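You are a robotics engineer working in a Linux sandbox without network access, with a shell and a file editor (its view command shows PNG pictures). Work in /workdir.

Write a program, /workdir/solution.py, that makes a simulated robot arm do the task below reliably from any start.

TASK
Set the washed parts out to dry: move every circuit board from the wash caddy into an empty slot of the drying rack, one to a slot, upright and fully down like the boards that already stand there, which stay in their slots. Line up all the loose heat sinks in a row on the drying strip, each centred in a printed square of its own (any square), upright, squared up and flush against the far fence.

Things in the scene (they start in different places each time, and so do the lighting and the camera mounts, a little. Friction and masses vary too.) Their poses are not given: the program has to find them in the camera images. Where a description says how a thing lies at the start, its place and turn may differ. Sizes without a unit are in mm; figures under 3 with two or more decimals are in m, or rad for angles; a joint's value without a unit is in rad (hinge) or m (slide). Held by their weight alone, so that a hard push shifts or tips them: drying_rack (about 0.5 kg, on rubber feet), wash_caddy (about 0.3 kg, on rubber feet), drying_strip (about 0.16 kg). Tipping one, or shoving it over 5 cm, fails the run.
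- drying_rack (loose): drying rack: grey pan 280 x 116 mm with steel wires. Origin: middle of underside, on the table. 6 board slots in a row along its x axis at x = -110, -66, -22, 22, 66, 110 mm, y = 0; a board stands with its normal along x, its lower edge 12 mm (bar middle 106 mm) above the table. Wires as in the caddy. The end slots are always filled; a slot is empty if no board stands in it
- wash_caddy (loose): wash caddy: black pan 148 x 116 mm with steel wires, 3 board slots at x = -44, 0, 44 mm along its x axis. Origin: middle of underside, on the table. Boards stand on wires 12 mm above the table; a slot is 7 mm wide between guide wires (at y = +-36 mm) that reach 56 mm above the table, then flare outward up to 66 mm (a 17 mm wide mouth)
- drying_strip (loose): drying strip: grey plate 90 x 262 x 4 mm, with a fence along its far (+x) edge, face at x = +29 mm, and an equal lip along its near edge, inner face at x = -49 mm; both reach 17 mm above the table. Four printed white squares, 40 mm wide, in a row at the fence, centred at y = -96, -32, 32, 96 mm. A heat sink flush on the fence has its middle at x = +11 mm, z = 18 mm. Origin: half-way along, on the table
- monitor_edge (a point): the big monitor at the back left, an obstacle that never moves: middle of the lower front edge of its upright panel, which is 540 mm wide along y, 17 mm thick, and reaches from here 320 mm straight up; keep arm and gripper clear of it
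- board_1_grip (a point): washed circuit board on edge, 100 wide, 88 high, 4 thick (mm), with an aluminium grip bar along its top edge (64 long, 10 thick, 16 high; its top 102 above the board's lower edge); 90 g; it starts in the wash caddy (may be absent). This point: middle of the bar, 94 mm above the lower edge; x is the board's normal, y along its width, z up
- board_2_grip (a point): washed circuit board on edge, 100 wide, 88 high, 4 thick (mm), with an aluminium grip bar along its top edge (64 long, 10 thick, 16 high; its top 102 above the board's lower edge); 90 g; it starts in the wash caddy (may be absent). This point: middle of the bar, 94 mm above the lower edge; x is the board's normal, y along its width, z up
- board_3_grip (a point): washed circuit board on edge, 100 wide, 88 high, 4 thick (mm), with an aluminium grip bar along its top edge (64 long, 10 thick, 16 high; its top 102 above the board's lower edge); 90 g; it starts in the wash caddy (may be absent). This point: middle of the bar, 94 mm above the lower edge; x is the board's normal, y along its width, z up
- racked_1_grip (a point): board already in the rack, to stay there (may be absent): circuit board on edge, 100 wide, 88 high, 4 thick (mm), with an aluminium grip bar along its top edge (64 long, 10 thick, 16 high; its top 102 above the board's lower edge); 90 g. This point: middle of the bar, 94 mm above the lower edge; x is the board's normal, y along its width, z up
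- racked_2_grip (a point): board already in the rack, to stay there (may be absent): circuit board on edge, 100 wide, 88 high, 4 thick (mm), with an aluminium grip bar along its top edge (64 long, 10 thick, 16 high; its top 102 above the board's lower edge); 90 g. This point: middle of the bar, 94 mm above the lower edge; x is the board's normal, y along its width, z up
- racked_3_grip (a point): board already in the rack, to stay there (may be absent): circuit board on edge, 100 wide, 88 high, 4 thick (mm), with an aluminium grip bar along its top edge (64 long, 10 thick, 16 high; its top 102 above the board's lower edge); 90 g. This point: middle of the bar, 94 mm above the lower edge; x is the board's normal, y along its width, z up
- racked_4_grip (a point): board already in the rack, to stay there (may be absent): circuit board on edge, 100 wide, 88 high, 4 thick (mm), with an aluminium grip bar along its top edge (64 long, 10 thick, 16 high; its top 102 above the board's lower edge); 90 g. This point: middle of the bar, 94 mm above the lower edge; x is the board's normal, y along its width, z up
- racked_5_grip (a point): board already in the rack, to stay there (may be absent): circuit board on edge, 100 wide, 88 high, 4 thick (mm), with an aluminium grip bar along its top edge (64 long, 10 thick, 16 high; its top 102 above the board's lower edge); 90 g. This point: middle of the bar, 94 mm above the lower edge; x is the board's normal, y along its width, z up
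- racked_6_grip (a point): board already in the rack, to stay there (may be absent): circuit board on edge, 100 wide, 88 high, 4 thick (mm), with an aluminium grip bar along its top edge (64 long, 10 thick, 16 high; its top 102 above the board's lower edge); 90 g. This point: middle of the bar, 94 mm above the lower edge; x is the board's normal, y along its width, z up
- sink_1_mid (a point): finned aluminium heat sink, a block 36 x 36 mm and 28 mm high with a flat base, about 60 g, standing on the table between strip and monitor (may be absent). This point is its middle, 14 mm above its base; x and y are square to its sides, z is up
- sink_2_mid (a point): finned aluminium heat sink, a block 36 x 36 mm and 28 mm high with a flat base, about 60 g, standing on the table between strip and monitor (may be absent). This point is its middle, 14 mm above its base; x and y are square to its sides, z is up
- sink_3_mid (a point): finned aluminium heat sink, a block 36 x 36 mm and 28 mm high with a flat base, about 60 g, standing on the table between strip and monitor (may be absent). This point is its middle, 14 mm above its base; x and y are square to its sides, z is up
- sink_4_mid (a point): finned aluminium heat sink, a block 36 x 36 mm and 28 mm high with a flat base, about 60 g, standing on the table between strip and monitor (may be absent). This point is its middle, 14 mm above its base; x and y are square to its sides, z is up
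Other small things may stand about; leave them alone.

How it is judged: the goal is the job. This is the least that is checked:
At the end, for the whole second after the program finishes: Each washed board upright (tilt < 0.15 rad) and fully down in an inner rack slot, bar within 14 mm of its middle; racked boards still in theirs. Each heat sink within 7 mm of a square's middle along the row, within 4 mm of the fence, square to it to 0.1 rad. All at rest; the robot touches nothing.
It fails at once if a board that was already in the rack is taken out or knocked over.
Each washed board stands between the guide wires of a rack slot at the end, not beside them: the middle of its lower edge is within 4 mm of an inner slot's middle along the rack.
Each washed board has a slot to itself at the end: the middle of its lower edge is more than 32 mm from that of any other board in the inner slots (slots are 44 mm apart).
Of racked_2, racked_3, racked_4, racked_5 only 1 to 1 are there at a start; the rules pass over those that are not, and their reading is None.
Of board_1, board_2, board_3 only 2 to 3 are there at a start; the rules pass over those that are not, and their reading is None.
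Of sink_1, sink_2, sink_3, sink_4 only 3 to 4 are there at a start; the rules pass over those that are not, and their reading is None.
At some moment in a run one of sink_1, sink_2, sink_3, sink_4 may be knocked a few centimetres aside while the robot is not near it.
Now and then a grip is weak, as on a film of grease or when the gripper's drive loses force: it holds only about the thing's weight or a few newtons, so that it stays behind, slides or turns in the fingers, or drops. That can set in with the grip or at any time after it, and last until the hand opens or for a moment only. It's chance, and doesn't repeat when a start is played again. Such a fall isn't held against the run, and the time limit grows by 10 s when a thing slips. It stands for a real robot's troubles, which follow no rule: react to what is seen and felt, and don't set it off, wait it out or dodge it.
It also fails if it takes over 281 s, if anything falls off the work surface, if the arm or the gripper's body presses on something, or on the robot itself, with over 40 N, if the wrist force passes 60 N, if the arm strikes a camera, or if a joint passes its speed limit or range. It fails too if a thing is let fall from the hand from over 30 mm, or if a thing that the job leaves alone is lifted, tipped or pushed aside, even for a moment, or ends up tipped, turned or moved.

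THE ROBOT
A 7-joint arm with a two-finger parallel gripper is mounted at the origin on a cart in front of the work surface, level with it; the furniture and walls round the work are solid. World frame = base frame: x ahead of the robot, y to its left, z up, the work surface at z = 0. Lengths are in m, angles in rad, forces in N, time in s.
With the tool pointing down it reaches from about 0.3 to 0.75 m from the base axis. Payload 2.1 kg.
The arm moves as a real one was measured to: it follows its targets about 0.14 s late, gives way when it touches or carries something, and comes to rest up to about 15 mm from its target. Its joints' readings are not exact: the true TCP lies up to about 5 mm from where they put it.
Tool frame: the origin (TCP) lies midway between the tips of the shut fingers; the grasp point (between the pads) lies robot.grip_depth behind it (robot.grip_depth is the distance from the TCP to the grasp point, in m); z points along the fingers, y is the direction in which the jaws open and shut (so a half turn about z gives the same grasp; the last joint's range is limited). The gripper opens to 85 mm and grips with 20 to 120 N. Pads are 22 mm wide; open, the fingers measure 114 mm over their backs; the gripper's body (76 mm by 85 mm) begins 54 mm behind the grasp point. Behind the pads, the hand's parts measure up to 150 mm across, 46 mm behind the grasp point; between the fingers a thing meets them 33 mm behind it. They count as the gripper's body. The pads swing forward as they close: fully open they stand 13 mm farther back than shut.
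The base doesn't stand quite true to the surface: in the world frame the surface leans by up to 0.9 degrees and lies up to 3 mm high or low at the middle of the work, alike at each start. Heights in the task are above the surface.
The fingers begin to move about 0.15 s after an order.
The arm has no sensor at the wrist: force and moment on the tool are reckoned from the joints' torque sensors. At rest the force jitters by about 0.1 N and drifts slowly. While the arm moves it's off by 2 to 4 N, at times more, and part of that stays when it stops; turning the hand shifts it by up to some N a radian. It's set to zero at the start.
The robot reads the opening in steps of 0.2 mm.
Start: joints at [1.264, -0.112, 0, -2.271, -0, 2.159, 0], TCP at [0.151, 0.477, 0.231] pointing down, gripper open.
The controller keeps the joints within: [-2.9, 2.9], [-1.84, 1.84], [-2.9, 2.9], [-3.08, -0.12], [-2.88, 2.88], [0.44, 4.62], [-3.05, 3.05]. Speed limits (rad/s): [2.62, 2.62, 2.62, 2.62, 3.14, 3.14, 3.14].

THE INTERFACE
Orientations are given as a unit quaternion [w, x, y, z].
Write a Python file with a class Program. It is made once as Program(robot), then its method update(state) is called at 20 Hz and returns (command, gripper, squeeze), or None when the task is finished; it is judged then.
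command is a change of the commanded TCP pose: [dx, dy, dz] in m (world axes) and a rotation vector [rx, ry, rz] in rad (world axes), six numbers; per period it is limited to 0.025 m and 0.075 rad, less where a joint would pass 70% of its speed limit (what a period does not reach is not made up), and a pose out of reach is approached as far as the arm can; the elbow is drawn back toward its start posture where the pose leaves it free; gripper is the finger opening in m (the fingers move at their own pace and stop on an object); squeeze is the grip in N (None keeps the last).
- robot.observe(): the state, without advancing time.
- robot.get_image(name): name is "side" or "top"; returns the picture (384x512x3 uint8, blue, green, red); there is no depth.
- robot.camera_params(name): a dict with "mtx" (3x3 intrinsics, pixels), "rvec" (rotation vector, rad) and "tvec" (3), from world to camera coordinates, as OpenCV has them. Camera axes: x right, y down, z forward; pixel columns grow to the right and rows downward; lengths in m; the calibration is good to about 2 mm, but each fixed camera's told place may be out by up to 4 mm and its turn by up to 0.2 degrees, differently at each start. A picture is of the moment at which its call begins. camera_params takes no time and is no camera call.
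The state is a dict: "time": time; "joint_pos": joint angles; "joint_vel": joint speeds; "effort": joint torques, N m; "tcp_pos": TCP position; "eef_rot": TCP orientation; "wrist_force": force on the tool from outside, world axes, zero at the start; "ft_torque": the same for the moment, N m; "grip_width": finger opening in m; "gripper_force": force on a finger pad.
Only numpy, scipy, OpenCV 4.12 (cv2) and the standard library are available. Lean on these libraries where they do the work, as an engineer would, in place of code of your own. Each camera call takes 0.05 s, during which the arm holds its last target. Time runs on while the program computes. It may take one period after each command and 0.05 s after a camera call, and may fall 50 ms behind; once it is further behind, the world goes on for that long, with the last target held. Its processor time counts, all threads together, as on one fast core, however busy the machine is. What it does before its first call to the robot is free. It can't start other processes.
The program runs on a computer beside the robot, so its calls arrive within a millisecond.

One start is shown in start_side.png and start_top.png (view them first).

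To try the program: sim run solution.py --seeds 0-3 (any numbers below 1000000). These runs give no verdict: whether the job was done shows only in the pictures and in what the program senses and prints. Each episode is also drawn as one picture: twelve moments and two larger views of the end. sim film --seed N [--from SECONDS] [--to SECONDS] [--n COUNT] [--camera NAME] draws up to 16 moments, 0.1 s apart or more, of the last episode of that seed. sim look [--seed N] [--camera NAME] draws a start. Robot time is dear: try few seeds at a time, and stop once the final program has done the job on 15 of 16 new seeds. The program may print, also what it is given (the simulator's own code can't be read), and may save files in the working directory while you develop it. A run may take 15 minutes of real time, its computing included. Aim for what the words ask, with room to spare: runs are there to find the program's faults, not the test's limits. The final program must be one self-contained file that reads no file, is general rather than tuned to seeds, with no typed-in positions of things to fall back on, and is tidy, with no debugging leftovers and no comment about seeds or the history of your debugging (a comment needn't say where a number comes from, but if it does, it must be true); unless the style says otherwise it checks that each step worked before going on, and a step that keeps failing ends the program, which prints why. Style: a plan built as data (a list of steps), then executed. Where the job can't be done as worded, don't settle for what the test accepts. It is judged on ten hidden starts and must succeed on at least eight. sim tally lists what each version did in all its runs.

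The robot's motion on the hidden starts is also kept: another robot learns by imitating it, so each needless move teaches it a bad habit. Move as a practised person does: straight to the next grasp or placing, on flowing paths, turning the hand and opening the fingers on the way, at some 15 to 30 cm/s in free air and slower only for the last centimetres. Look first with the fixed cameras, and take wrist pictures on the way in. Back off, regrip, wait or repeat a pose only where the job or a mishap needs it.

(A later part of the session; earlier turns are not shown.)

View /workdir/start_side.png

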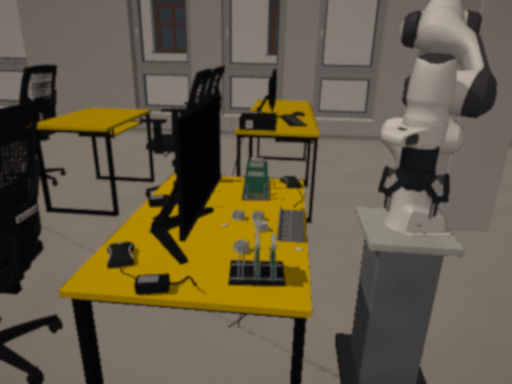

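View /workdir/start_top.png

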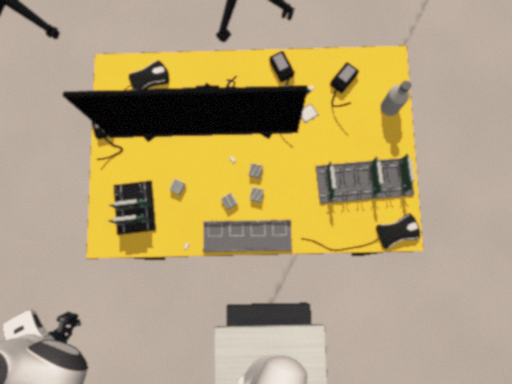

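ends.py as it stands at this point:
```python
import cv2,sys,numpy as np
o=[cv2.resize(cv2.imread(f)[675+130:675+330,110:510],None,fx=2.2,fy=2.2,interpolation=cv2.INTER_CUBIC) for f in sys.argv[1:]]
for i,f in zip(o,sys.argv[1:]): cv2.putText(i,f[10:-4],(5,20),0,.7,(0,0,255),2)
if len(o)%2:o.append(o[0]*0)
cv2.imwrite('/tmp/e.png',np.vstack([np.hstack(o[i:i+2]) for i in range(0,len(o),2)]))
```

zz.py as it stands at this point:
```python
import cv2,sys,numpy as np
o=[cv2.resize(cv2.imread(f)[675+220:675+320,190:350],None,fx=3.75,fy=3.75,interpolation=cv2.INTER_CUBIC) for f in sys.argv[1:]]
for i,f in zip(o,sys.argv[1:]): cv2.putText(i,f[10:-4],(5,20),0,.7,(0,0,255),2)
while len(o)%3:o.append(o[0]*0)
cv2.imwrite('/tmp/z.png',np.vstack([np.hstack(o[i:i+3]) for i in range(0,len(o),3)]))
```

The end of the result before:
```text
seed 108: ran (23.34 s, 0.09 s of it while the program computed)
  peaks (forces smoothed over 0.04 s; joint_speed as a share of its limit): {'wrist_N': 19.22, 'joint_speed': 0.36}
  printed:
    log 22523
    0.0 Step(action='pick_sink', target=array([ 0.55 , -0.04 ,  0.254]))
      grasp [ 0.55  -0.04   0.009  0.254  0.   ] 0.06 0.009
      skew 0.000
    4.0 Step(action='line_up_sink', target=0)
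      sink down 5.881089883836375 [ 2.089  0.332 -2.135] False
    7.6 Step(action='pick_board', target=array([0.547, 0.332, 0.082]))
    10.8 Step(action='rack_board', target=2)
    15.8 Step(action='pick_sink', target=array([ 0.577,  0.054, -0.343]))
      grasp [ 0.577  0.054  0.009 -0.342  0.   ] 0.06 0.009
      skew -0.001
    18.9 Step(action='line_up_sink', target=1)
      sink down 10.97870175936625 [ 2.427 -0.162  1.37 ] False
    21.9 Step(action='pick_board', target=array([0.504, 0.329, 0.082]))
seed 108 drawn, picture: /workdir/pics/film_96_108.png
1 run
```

```bash
cd /workdir && sim run solution.py --seeds 300-307 | tee out.txt | grep -v drawn; python3 ends.py $(grep -o "pics/film.*png" out.txt); python3 zz.py $(grep -o "pics/film.*png" out.txt)
```

View /tmp/e.png

View /tmp/z.png

```text
seed 300: ran (45.81 s, 0.11 s of it while the program computed)
  peaks (forces smoothed over 0.04 s; joint_speed as a share of its limit): {'wrist_N': 11.57, 'joint_speed': 0.42}
  printed:
    All boards are racked and all heat sinks lined up.
seed 301: ran (39.99 s, 0.09 s of it while the program computed)
  peaks (forces smoothed over 0.04 s; joint_speed as a share of its limit): {'wrist_N': 10.07, 'joint_speed': 0.39}
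  printed:
    All boards are racked and all heat sinks lined up.
seed 302: ran (53.86 s, 0.11 s of it while the program computed)
  peaks (forces smoothed over 0.04 s; joint_speed as a share of its limit): {'wrist_N': 9.65, 'joint_speed': 0.39}
  printed:
    All boards are racked and all heat sinks lined up.
seed 303: ran (47.4 s, 0.1 s of it while the program computed)
  peaks (forces smoothed over 0.04 s; joint_speed as a share of its limit): {'wrist_N': 9.38, 'joint_speed': 0.32}
  printed:
    All boards are racked and all heat sinks lined up.
seed 304: ran (49.33 s, 0.08 s of it while the program computed)
  peaks (forces smoothed over 0.04 s; joint_speed as a share of its limit): {'wrist_N': 10.03, 'joint_speed': 0.35}
  printed:
    rack_board failed: the part slipped and stayed behind.
    All boards are racked and all heat sinks lined up.
seed 305: ran (51.95 s, 0.1 s of it while the program computed)
  peaks (forces smoothed over 0.04 s; joint_speed as a share of its limit): {'wrist_N': 10.85, 'joint_speed': 0.38}
  printed:
    All boards are racked and all heat sinks lined up.
seed 306: ran (40.99 s, 0.09 s of it while the program computed)
  peaks (forces smoothed over 0.04 s; joint_speed as a share of its limit): {'wrist_N': 8.42, 'joint_speed': 0.43}
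  printed:
    All boards are racked and all heat sinks lined up.
seed 307: ran (55.95 s, 0.1 s of it while the program computed)
  peaks (forces smoothed over 0.04 s; joint_speed as a share of its limit): {'wrist_N': 9.55, 'joint_speed': 0.39}
  printed:
    rack_board failed: the part slipped and stayed behind.
    All boards are racked and all heat sinks lined up.
8 run
```

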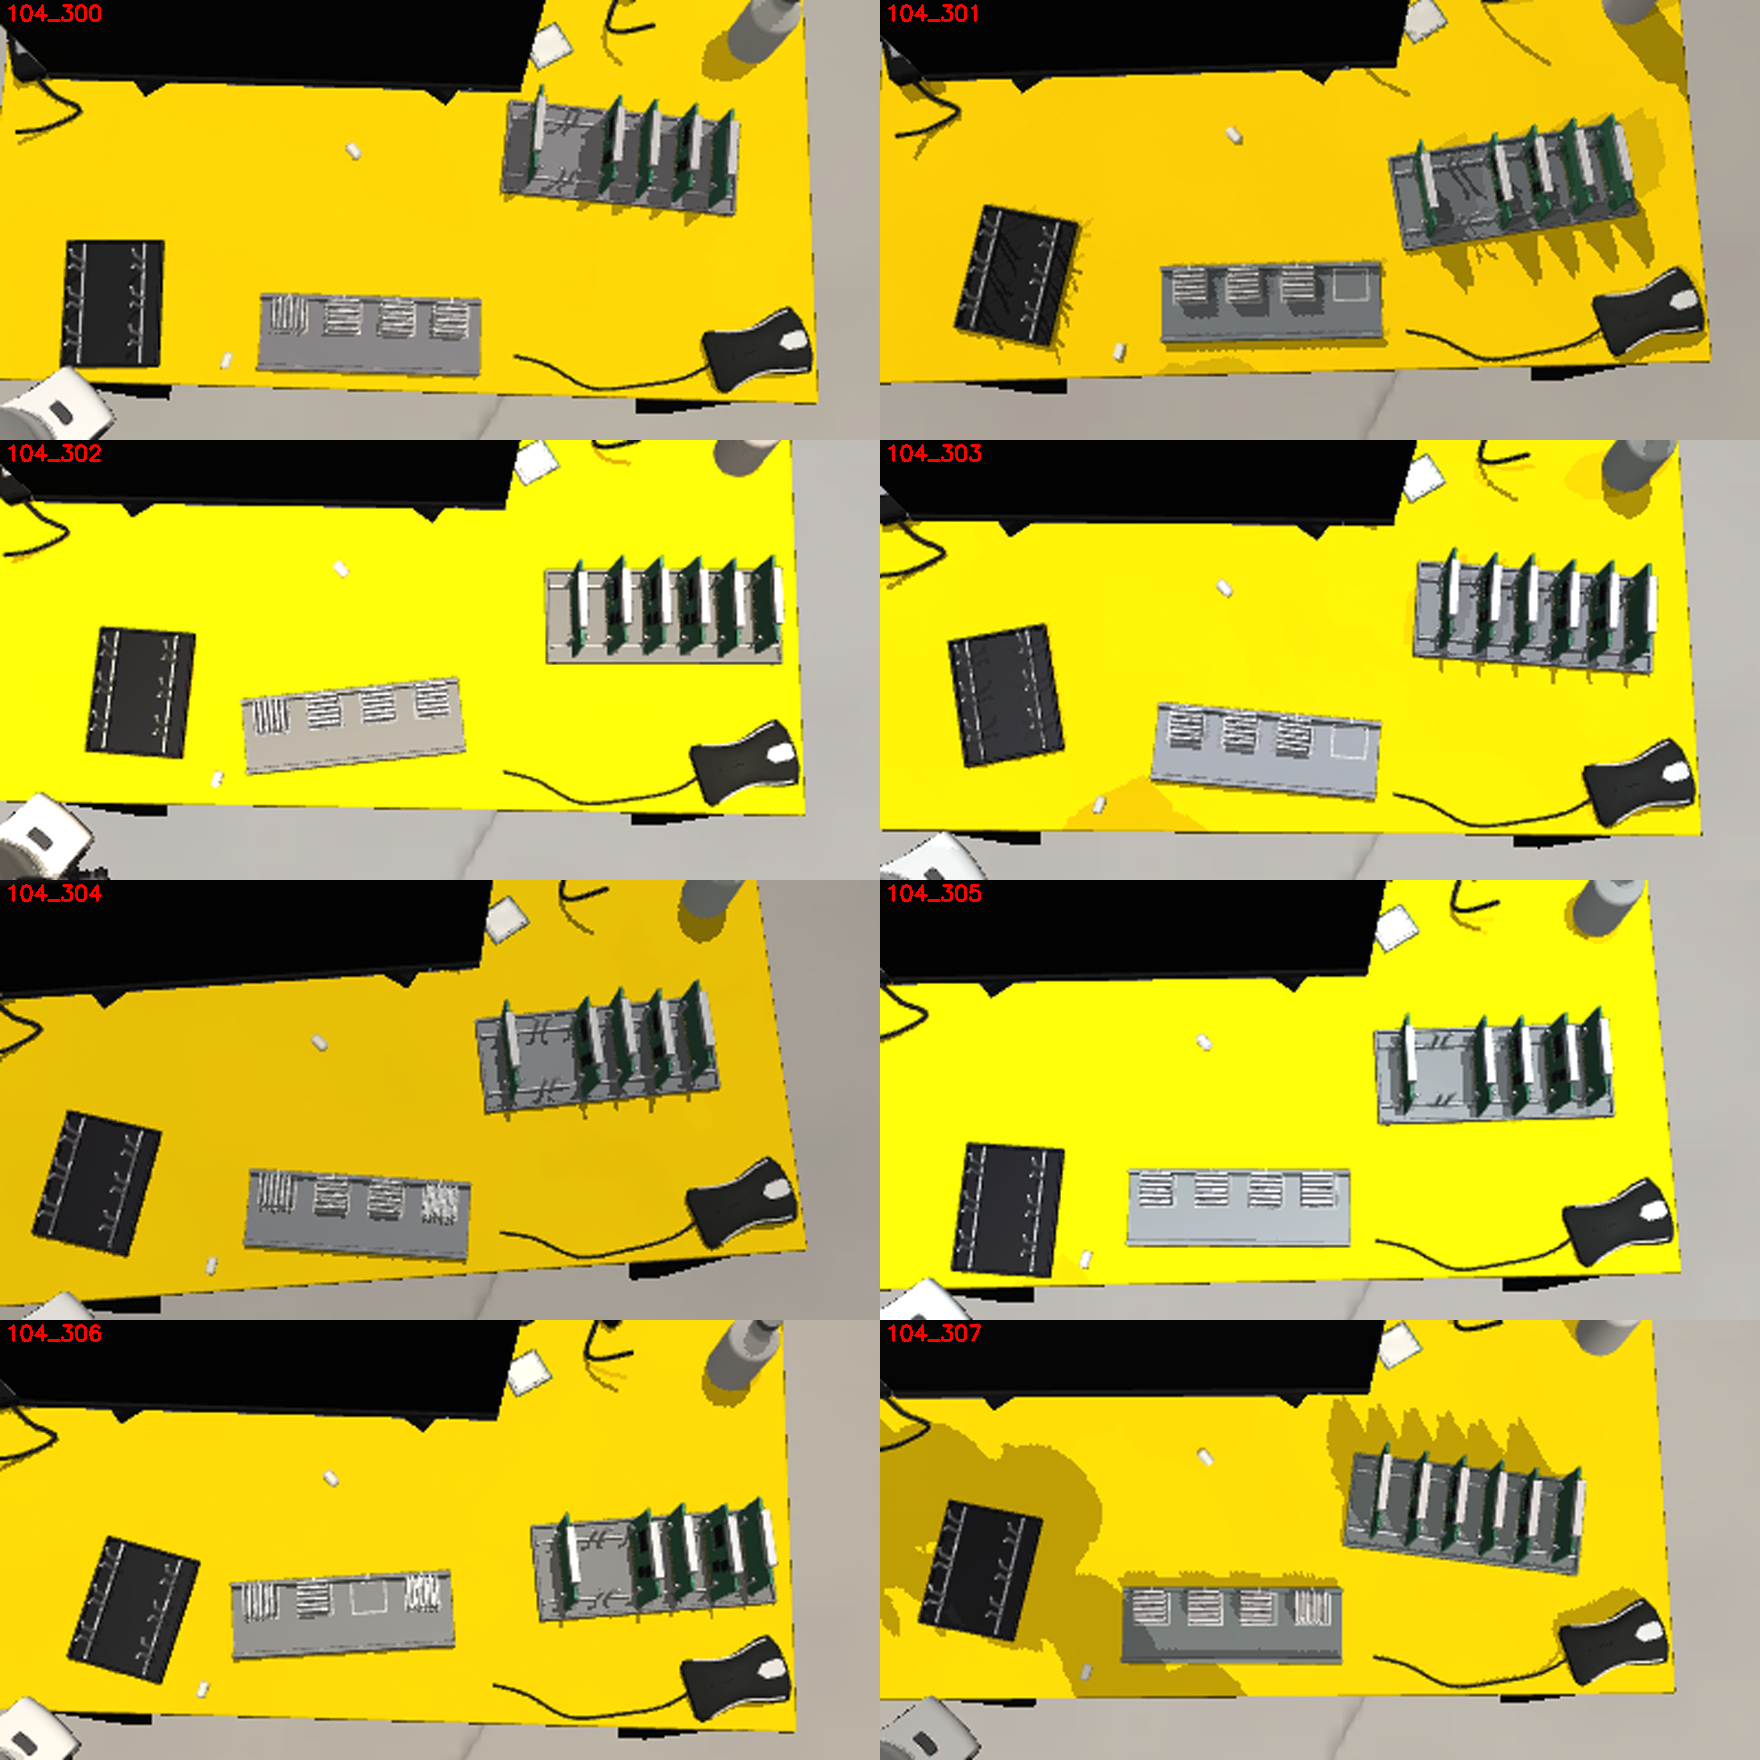

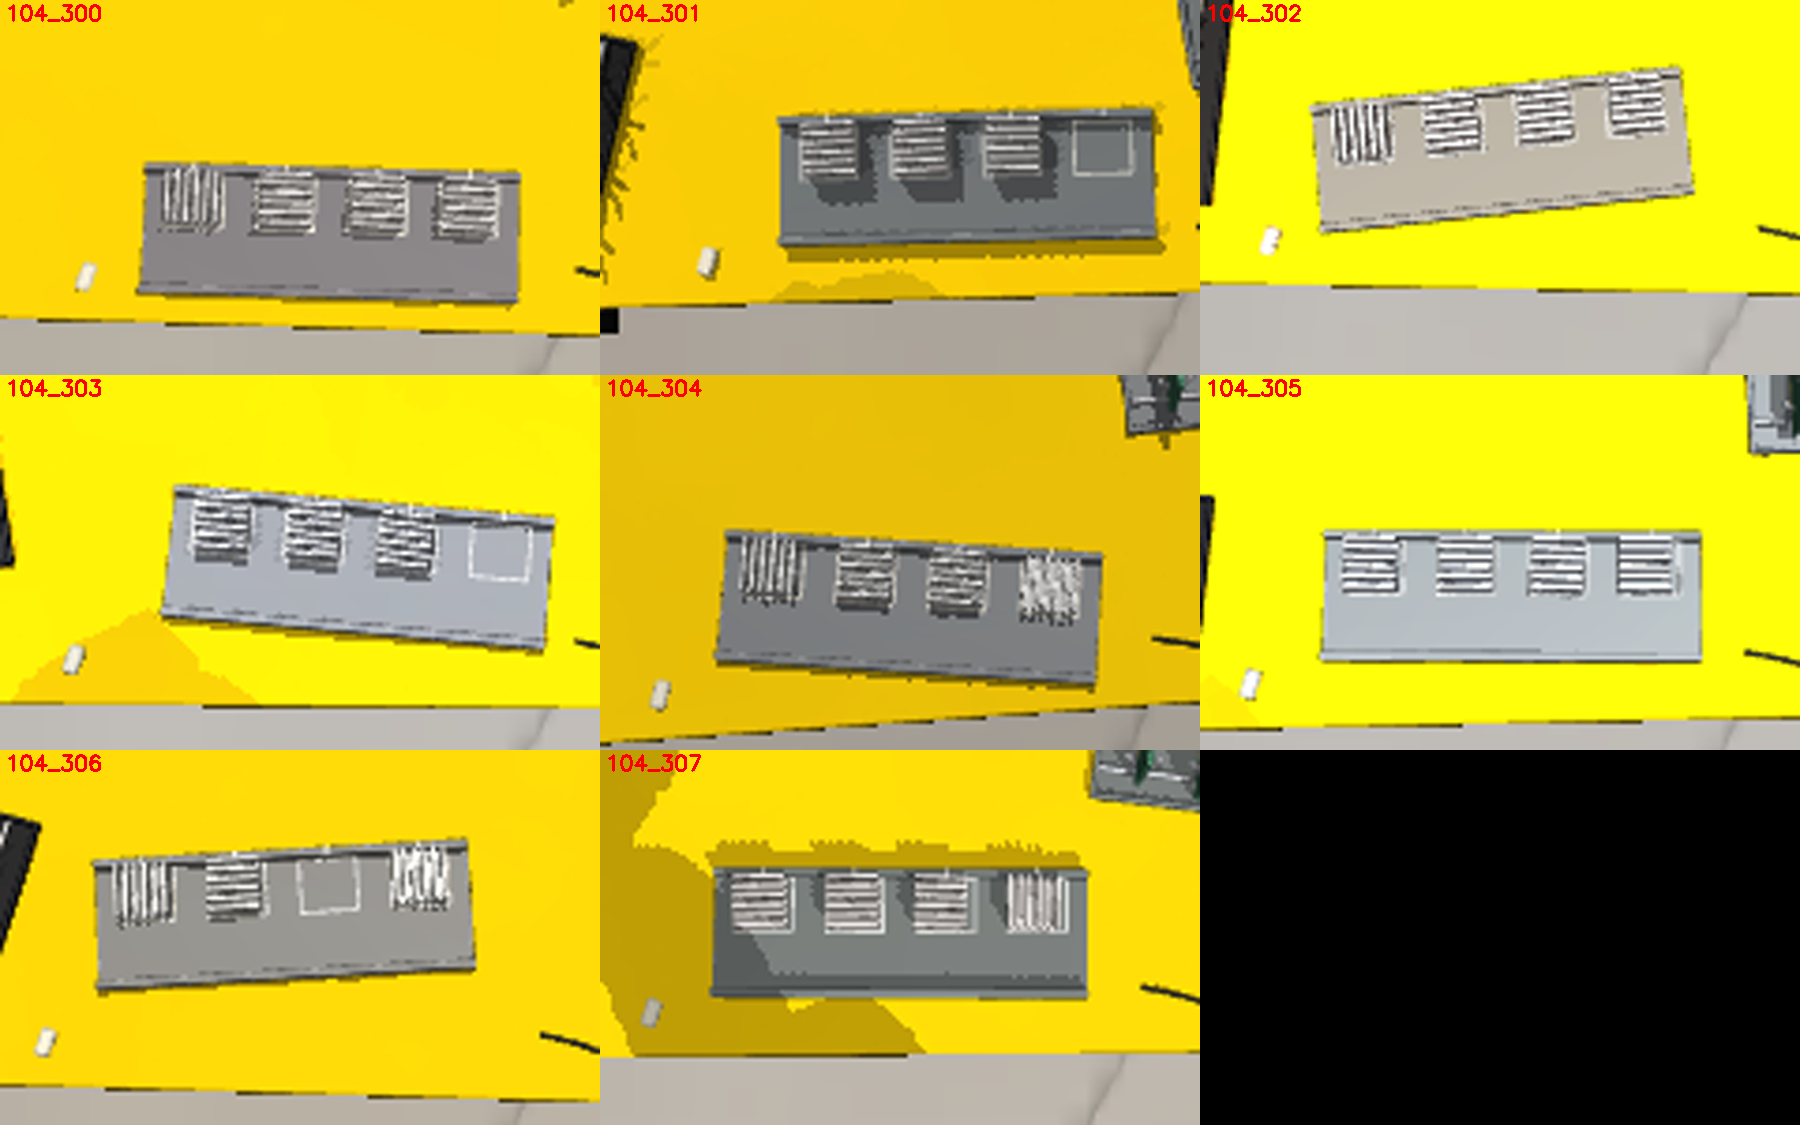

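```bash
cd /workdir && sim run solution.py --seeds 308-315 | tee out.txt | grep -v drawn; python3 ends.py $(grep -o "pics/film.*png" out.txt); python3 zz.py $(grep -o "pics/film.*png" out.txt); sim tally | tail -8
```

View /tmp/e.png

View /tmp/z.png

```text
seed 308: ran (73.35 s, 0.1 s of it while the program computed)
  peaks (forces smoothed over 0.04 s; joint_speed as a share of its limit): {'wrist_N': 11.49, 'joint_speed': 0.46}
  printed:
    All boards are racked and all heat sinks lined up.
seed 309: ran (62.6 s, 0.1 s of it while the program computed)
  peaks (forces smoothed over 0.04 s; joint_speed as a share of its limit): {'wrist_N': 14.61, 'joint_speed': 0.38}
  printed:
    rack_board failed: the part slipped and stayed behind.
    All boards are racked and all heat sinks lined up.
seed 310: ran (56.24 s, 0.09 s of it while the program computed)
  peaks (forces smoothed over 0.04 s; joint_speed as a share of its limit): {'wrist_N': 9.83, 'joint_speed': 0.42}
  printed:
    pick_sink failed: the sink has been moved.
    rack_board failed: the part slipped and stayed behind.
    All boards are racked and all heat sinks lined up.
seed 311: ran (69.8 s, 0.1 s of it while the program computed)
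  peaks (forces smoothed over 0.04 s; joint_speed as a share of its limit): {'wrist_N': 11.43, 'joint_speed': 0.42}
  printed:
    rack_board failed: the part slipped and stayed behind.
    All boards are racked and all heat sinks lined up.
seed 312: ran (51.59 s, 0.09 s of it while the program computed)
  peaks (forces smoothed over 0.04 s; joint_speed as a share of its limit): {'wrist_N': 13.45, 'joint_speed': 0.35}
  printed:
    All boards are racked and all heat sinks lined up.
seed 313: ran (47.54 s, 0.09 s of it while the program computed)
  peaks (forces smoothed over 0.04 s; joint_speed as a share of its limit): {'wrist_N': 6.9, 'joint_speed': 0.35}
  printed:
    All boards are racked and all heat sinks lined up.
seed 314: ran (49.34 s, 0.09 s of it while the program computed)
  peaks (forces smoothed over 0.04 s; joint_speed as a share of its limit): {'wrist_N': 9.97, 'joint_speed': 0.36}
  printed:
    rack_board failed: the part slipped and stayed behind.
    All boards are racked and all heat sinks lined up.
seed 315: ran (46.33 s, 0.07 s of it while the program computed)
  peaks (forces smoothed over 0.04 s; joint_speed as a share of its limit): {'wrist_N': 8.55, 'joint_speed': 0.41}
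  printed:
    All boards are racked and all heat sinks lined up.
8 run
version 21, dev.py: 1 runs, on seeds 115; peak wrist force 10 N, highest fall 0 mm, largest shift of a thing to be left alone 0 mm
version 22, dev.py: 3 runs, on seeds 115,204-205; peak wrist force 12 N, highest fall 0 mm, largest shift of a thing to be left alone 0 mm
version 23, dev.py: 1 runs, on seeds 108; peak wrist force 10 N, highest fall 0 mm, largest shift of a thing to be left alone 0 mm
version 24, solution.py: 8 runs, on seeds 200-207; peak wrist force 17 N, highest fall 0 mm, largest shift of a thing to be left alone 0 mm
version 25, dev.py: 2 runs, on seeds 204-205; peak wrist force 12 N, highest fall 1 mm, largest shift of a thing to be left alone 0 mm
version 26, dev.py: 1 runs, on seeds 108; peak wrist force 20 N, highest fall 0 mm, largest shift of a thing to be left alone 0 mm
version 27, dev.py: 1 runs, on seeds 108; peak wrist force 19 N, highest fall 0 mm, largest shift of a thing to be left alone 0 mm
version 28, solution.py as it stands: 16 runs, on seeds 300-315; peak wrist force 15 N, highest fall 0 mm, largest shift of a thing to be left alone 3 mm
```

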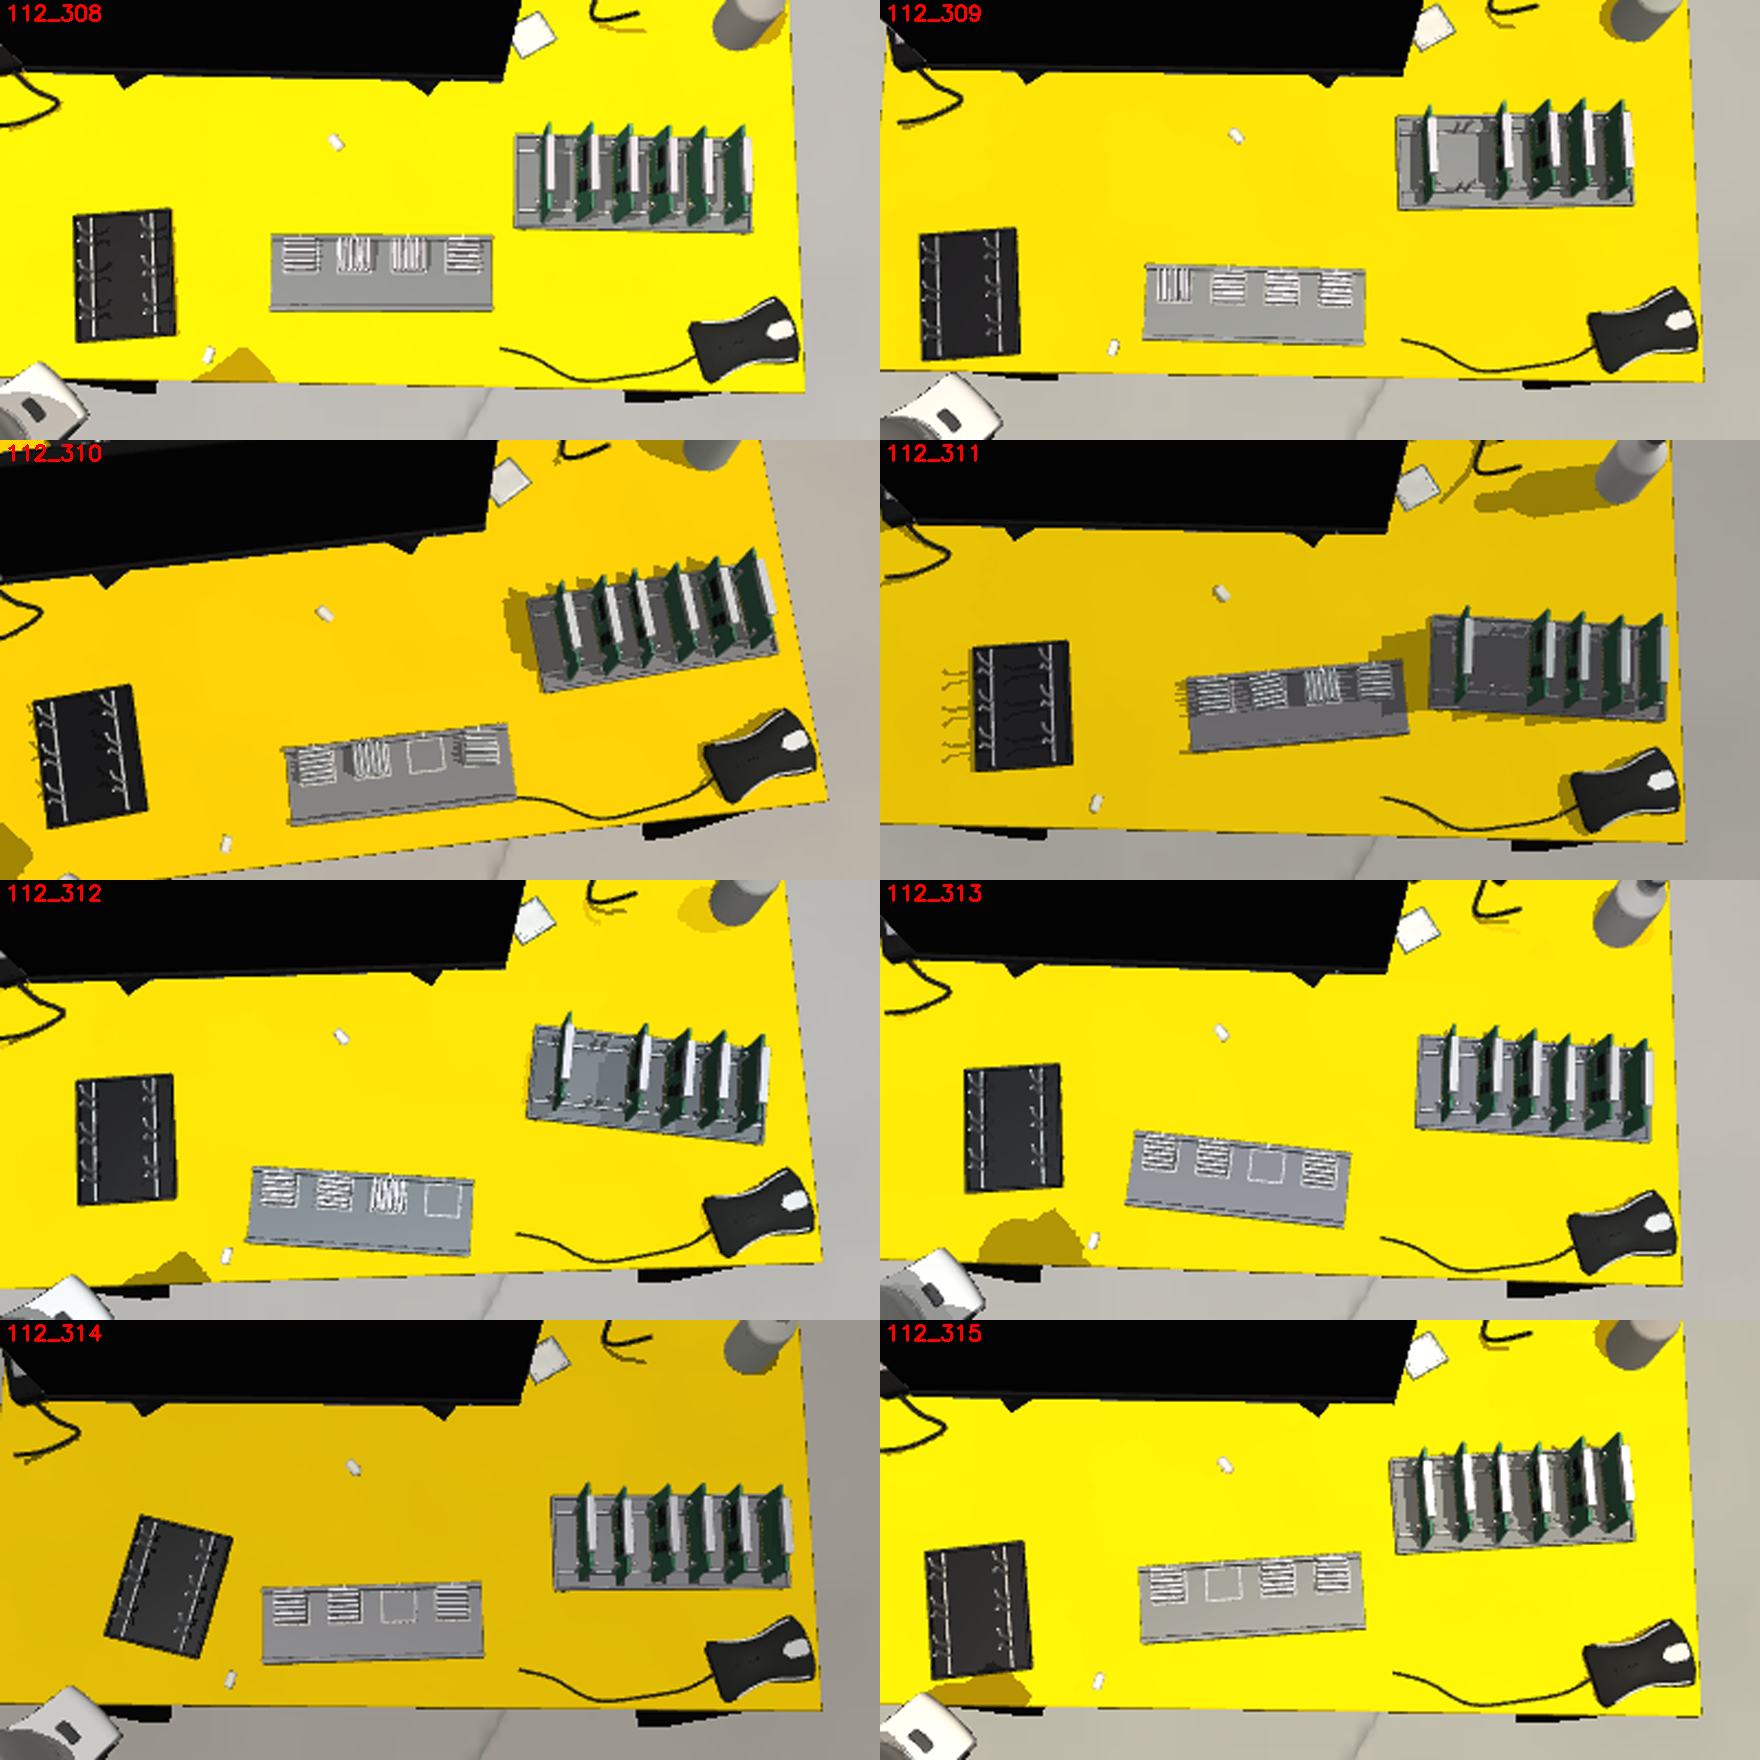

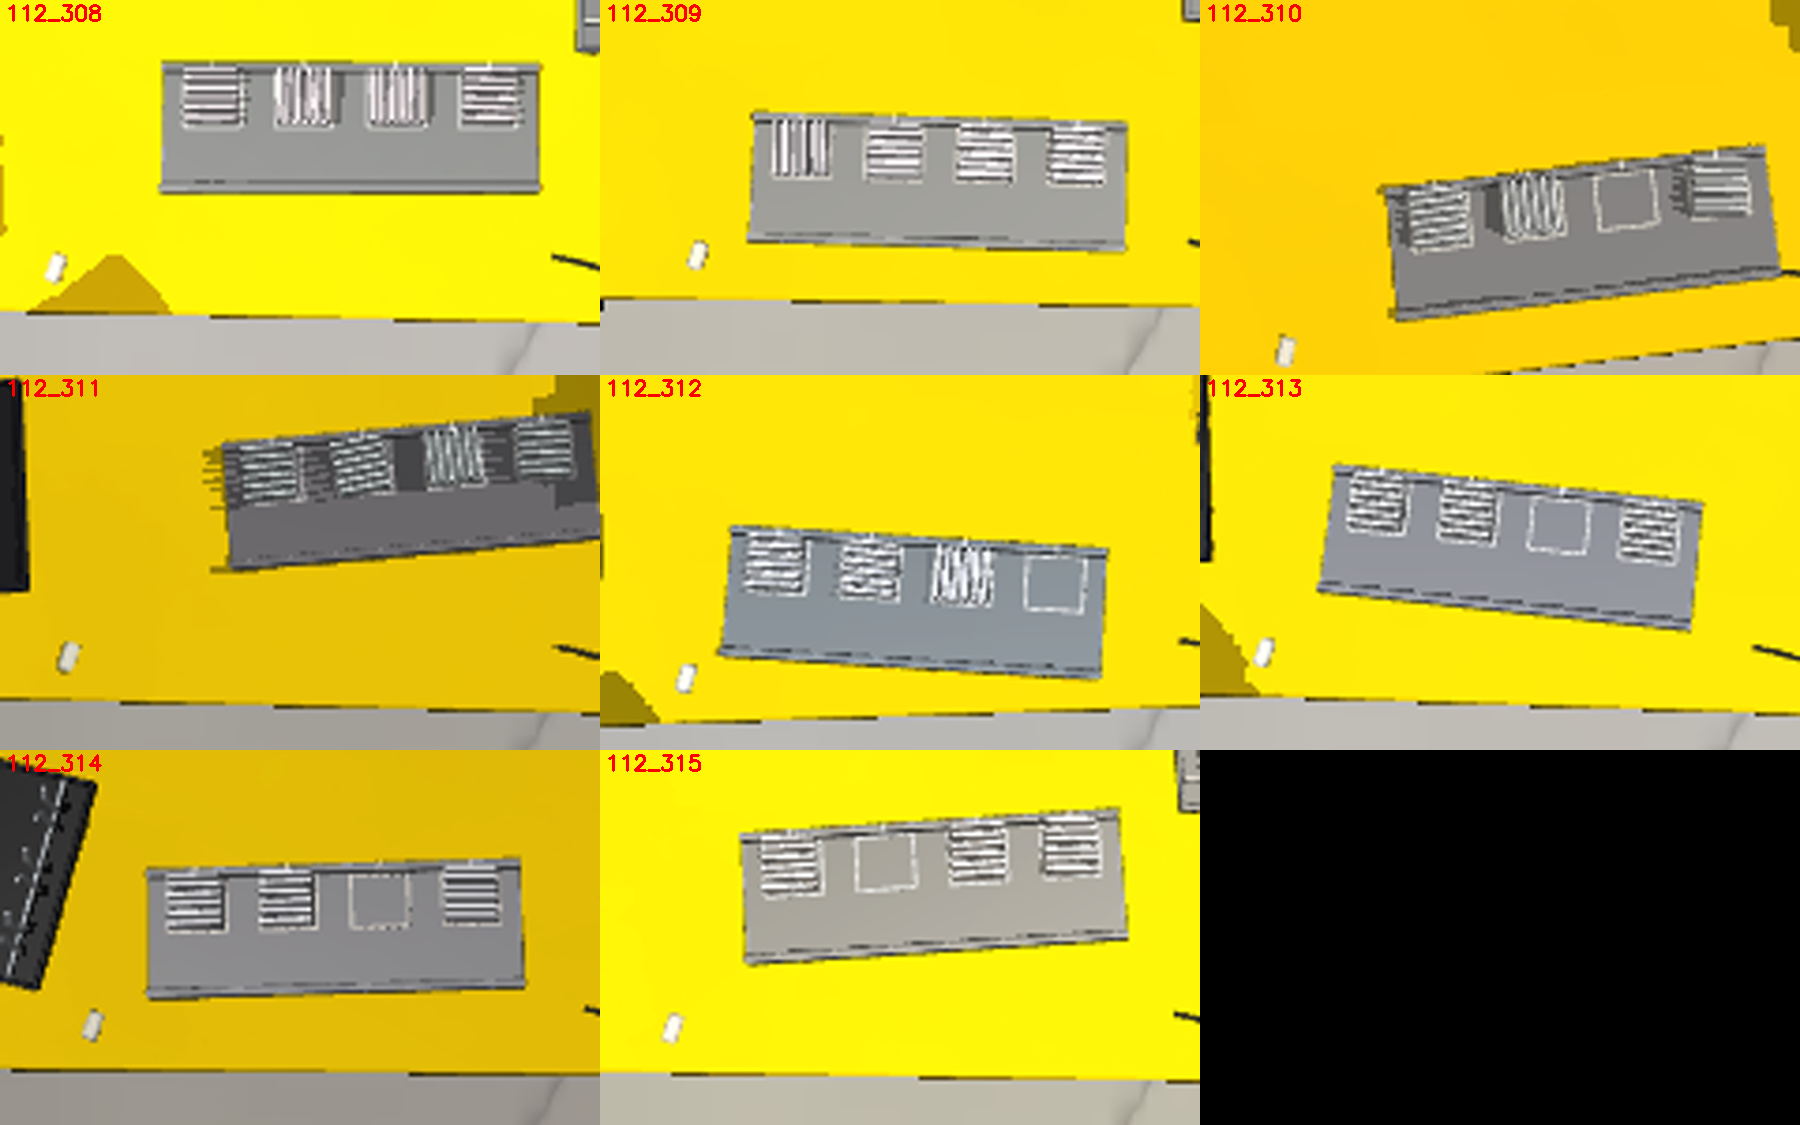

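```bash
cd /workdir && for s in 308 309 311; do sim film --seed $s --n 16 --camera top; done; for s in 308 309 311; do sim film --seed $s --n 2 --camera top; done; python3 -c "
import cv2,glob
for f in sorted(glob.glob('pics/part_1[0-9]_3*')): print(f,cv2.imread(f).shape)"
```

```text
picture: /workdir/pics/part_8_308.png
picture: /workdir/pics/part_9_309.png
picture: /workdir/pics/part_10_311.png
picture: /workdir/pics/part_11_308.png
picture: /workdir/pics/part_12_309.png
picture: /workdir/pics/part_13_311.png
pics/part_10_311.png (900, 1200, 3)
pics/part_11_308.png (450, 1200, 3)
pics/part_12_309.png (450, 1200, 3)
pics/part_13_311.png (450, 1200, 3)
```

```bash
cd /workdir && python3 - <<'E'
import cv2,numpy as np
r=[]
for f in('11_308','12_309','13_311'):
    i=cv2.imread('pics/part_%s.png'%f);a,b=i[215:320,200:400],i[215:320,800:1000]
    r.append(cv2.resize(np.hstack([a,b,a//2+b//2]),None,fx=3,fy=3,interpolation=2))
cv2.imwrite('/tmp/z.png',np.vstack(r))
r=[]
for f in('8_308','9_309','10_311'):
    i=cv2.imread('pics/part_%s.png'%f);t=[i[y*225+75:y*225+170,x*300+60:x*300+245] for y in range(4) for x in range(4)]
    r+=[np.hstack(t[:8]),np.hstack(t[8:])]
cv2.imwrite('/tmp/m.png',cv2.resize(np.vstack(r),None,fx=1.35,fy=1.35,interpolation=2))
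E
```

View /tmp/z.png

View /tmp/m.png

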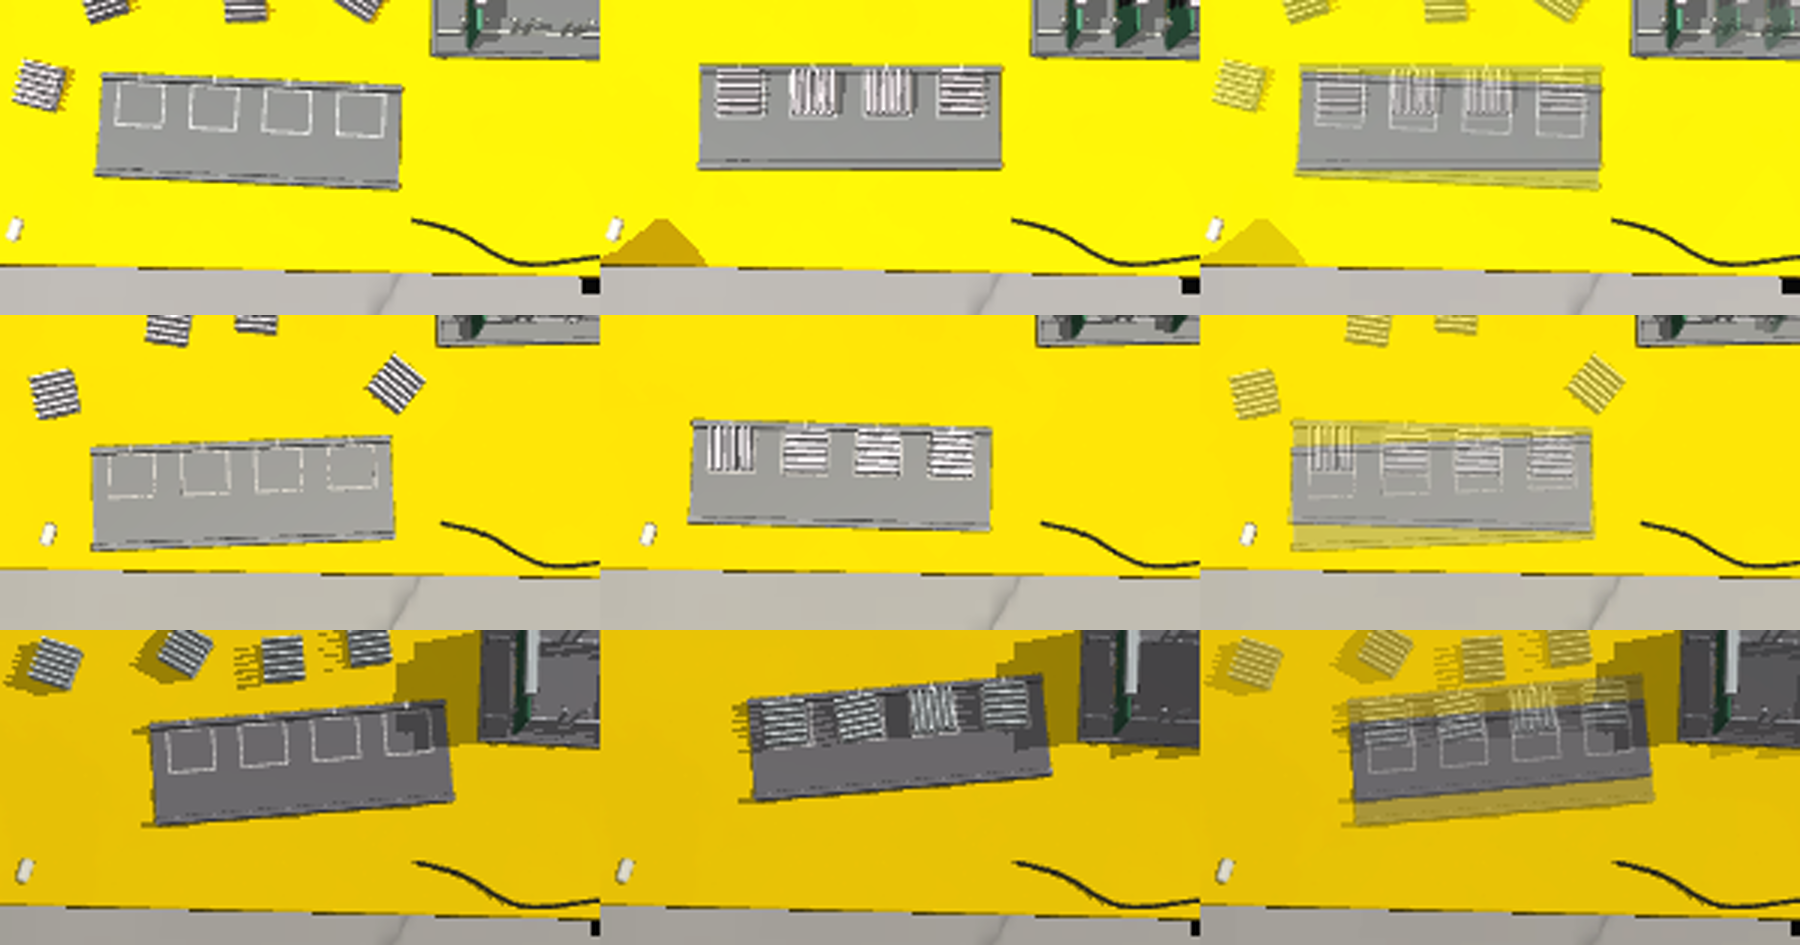

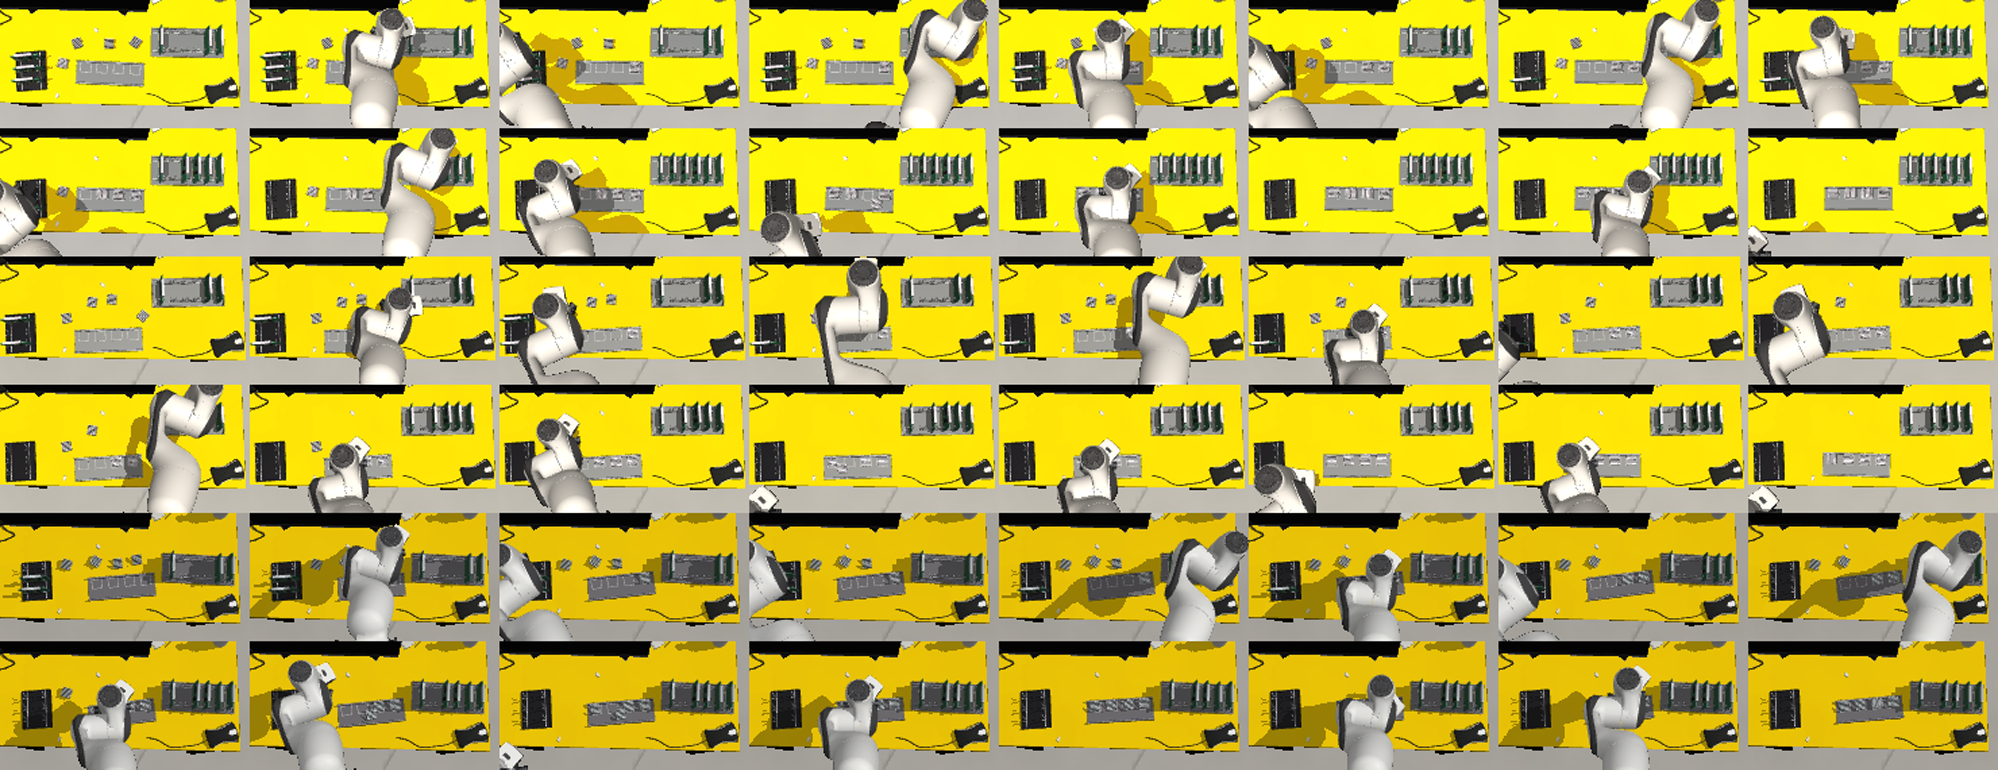

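```bash
cd /workdir && python3 - <<'E'
import cv2,numpy as np
i=cv2.imread('pics/part_13_311.png')[215:320,800:1000];g=i.mean(2)
for cx,cy in((62,31),(86.5,28.5),(111.5,26.5),(135,24.5)):
    p=cv2.getRectSubPix(np.float32(g),(14,14),(cx,cy));p=(p-p.mean())*np.outer(np.hanning(16)[1:-1],np.hanning(16)[1:-1])
    F=abs(np.fft.fft2(p,(1024,1024)));f=np.fft.fftfreq(1024);F[np.hypot(*np.meshgrid(f,f))<.2]=0
    a,b=np.unravel_index(F.argmax(),F.shape);print('%.3f'%((-np.arctan2(f[a],f[b])+np.pi/4)%(np.pi/2)-np.pi/4))
print('strip',np.arctan2(25,295))
E
grep -nEi "seed|debug|TODO|open\(|pickle" solution.py; sim tally | tail -1; wc -l solution.py
```

```text
0.094
0.196
0.140
0.052
strip 0.08454375551299814
version 28, solution.py as it stands: 16 runs, on seeds 300-315; peak wrist force 15 N, highest fall 0 mm, largest shift of a thing to be left alone 3 mm
1276 solution.py
```

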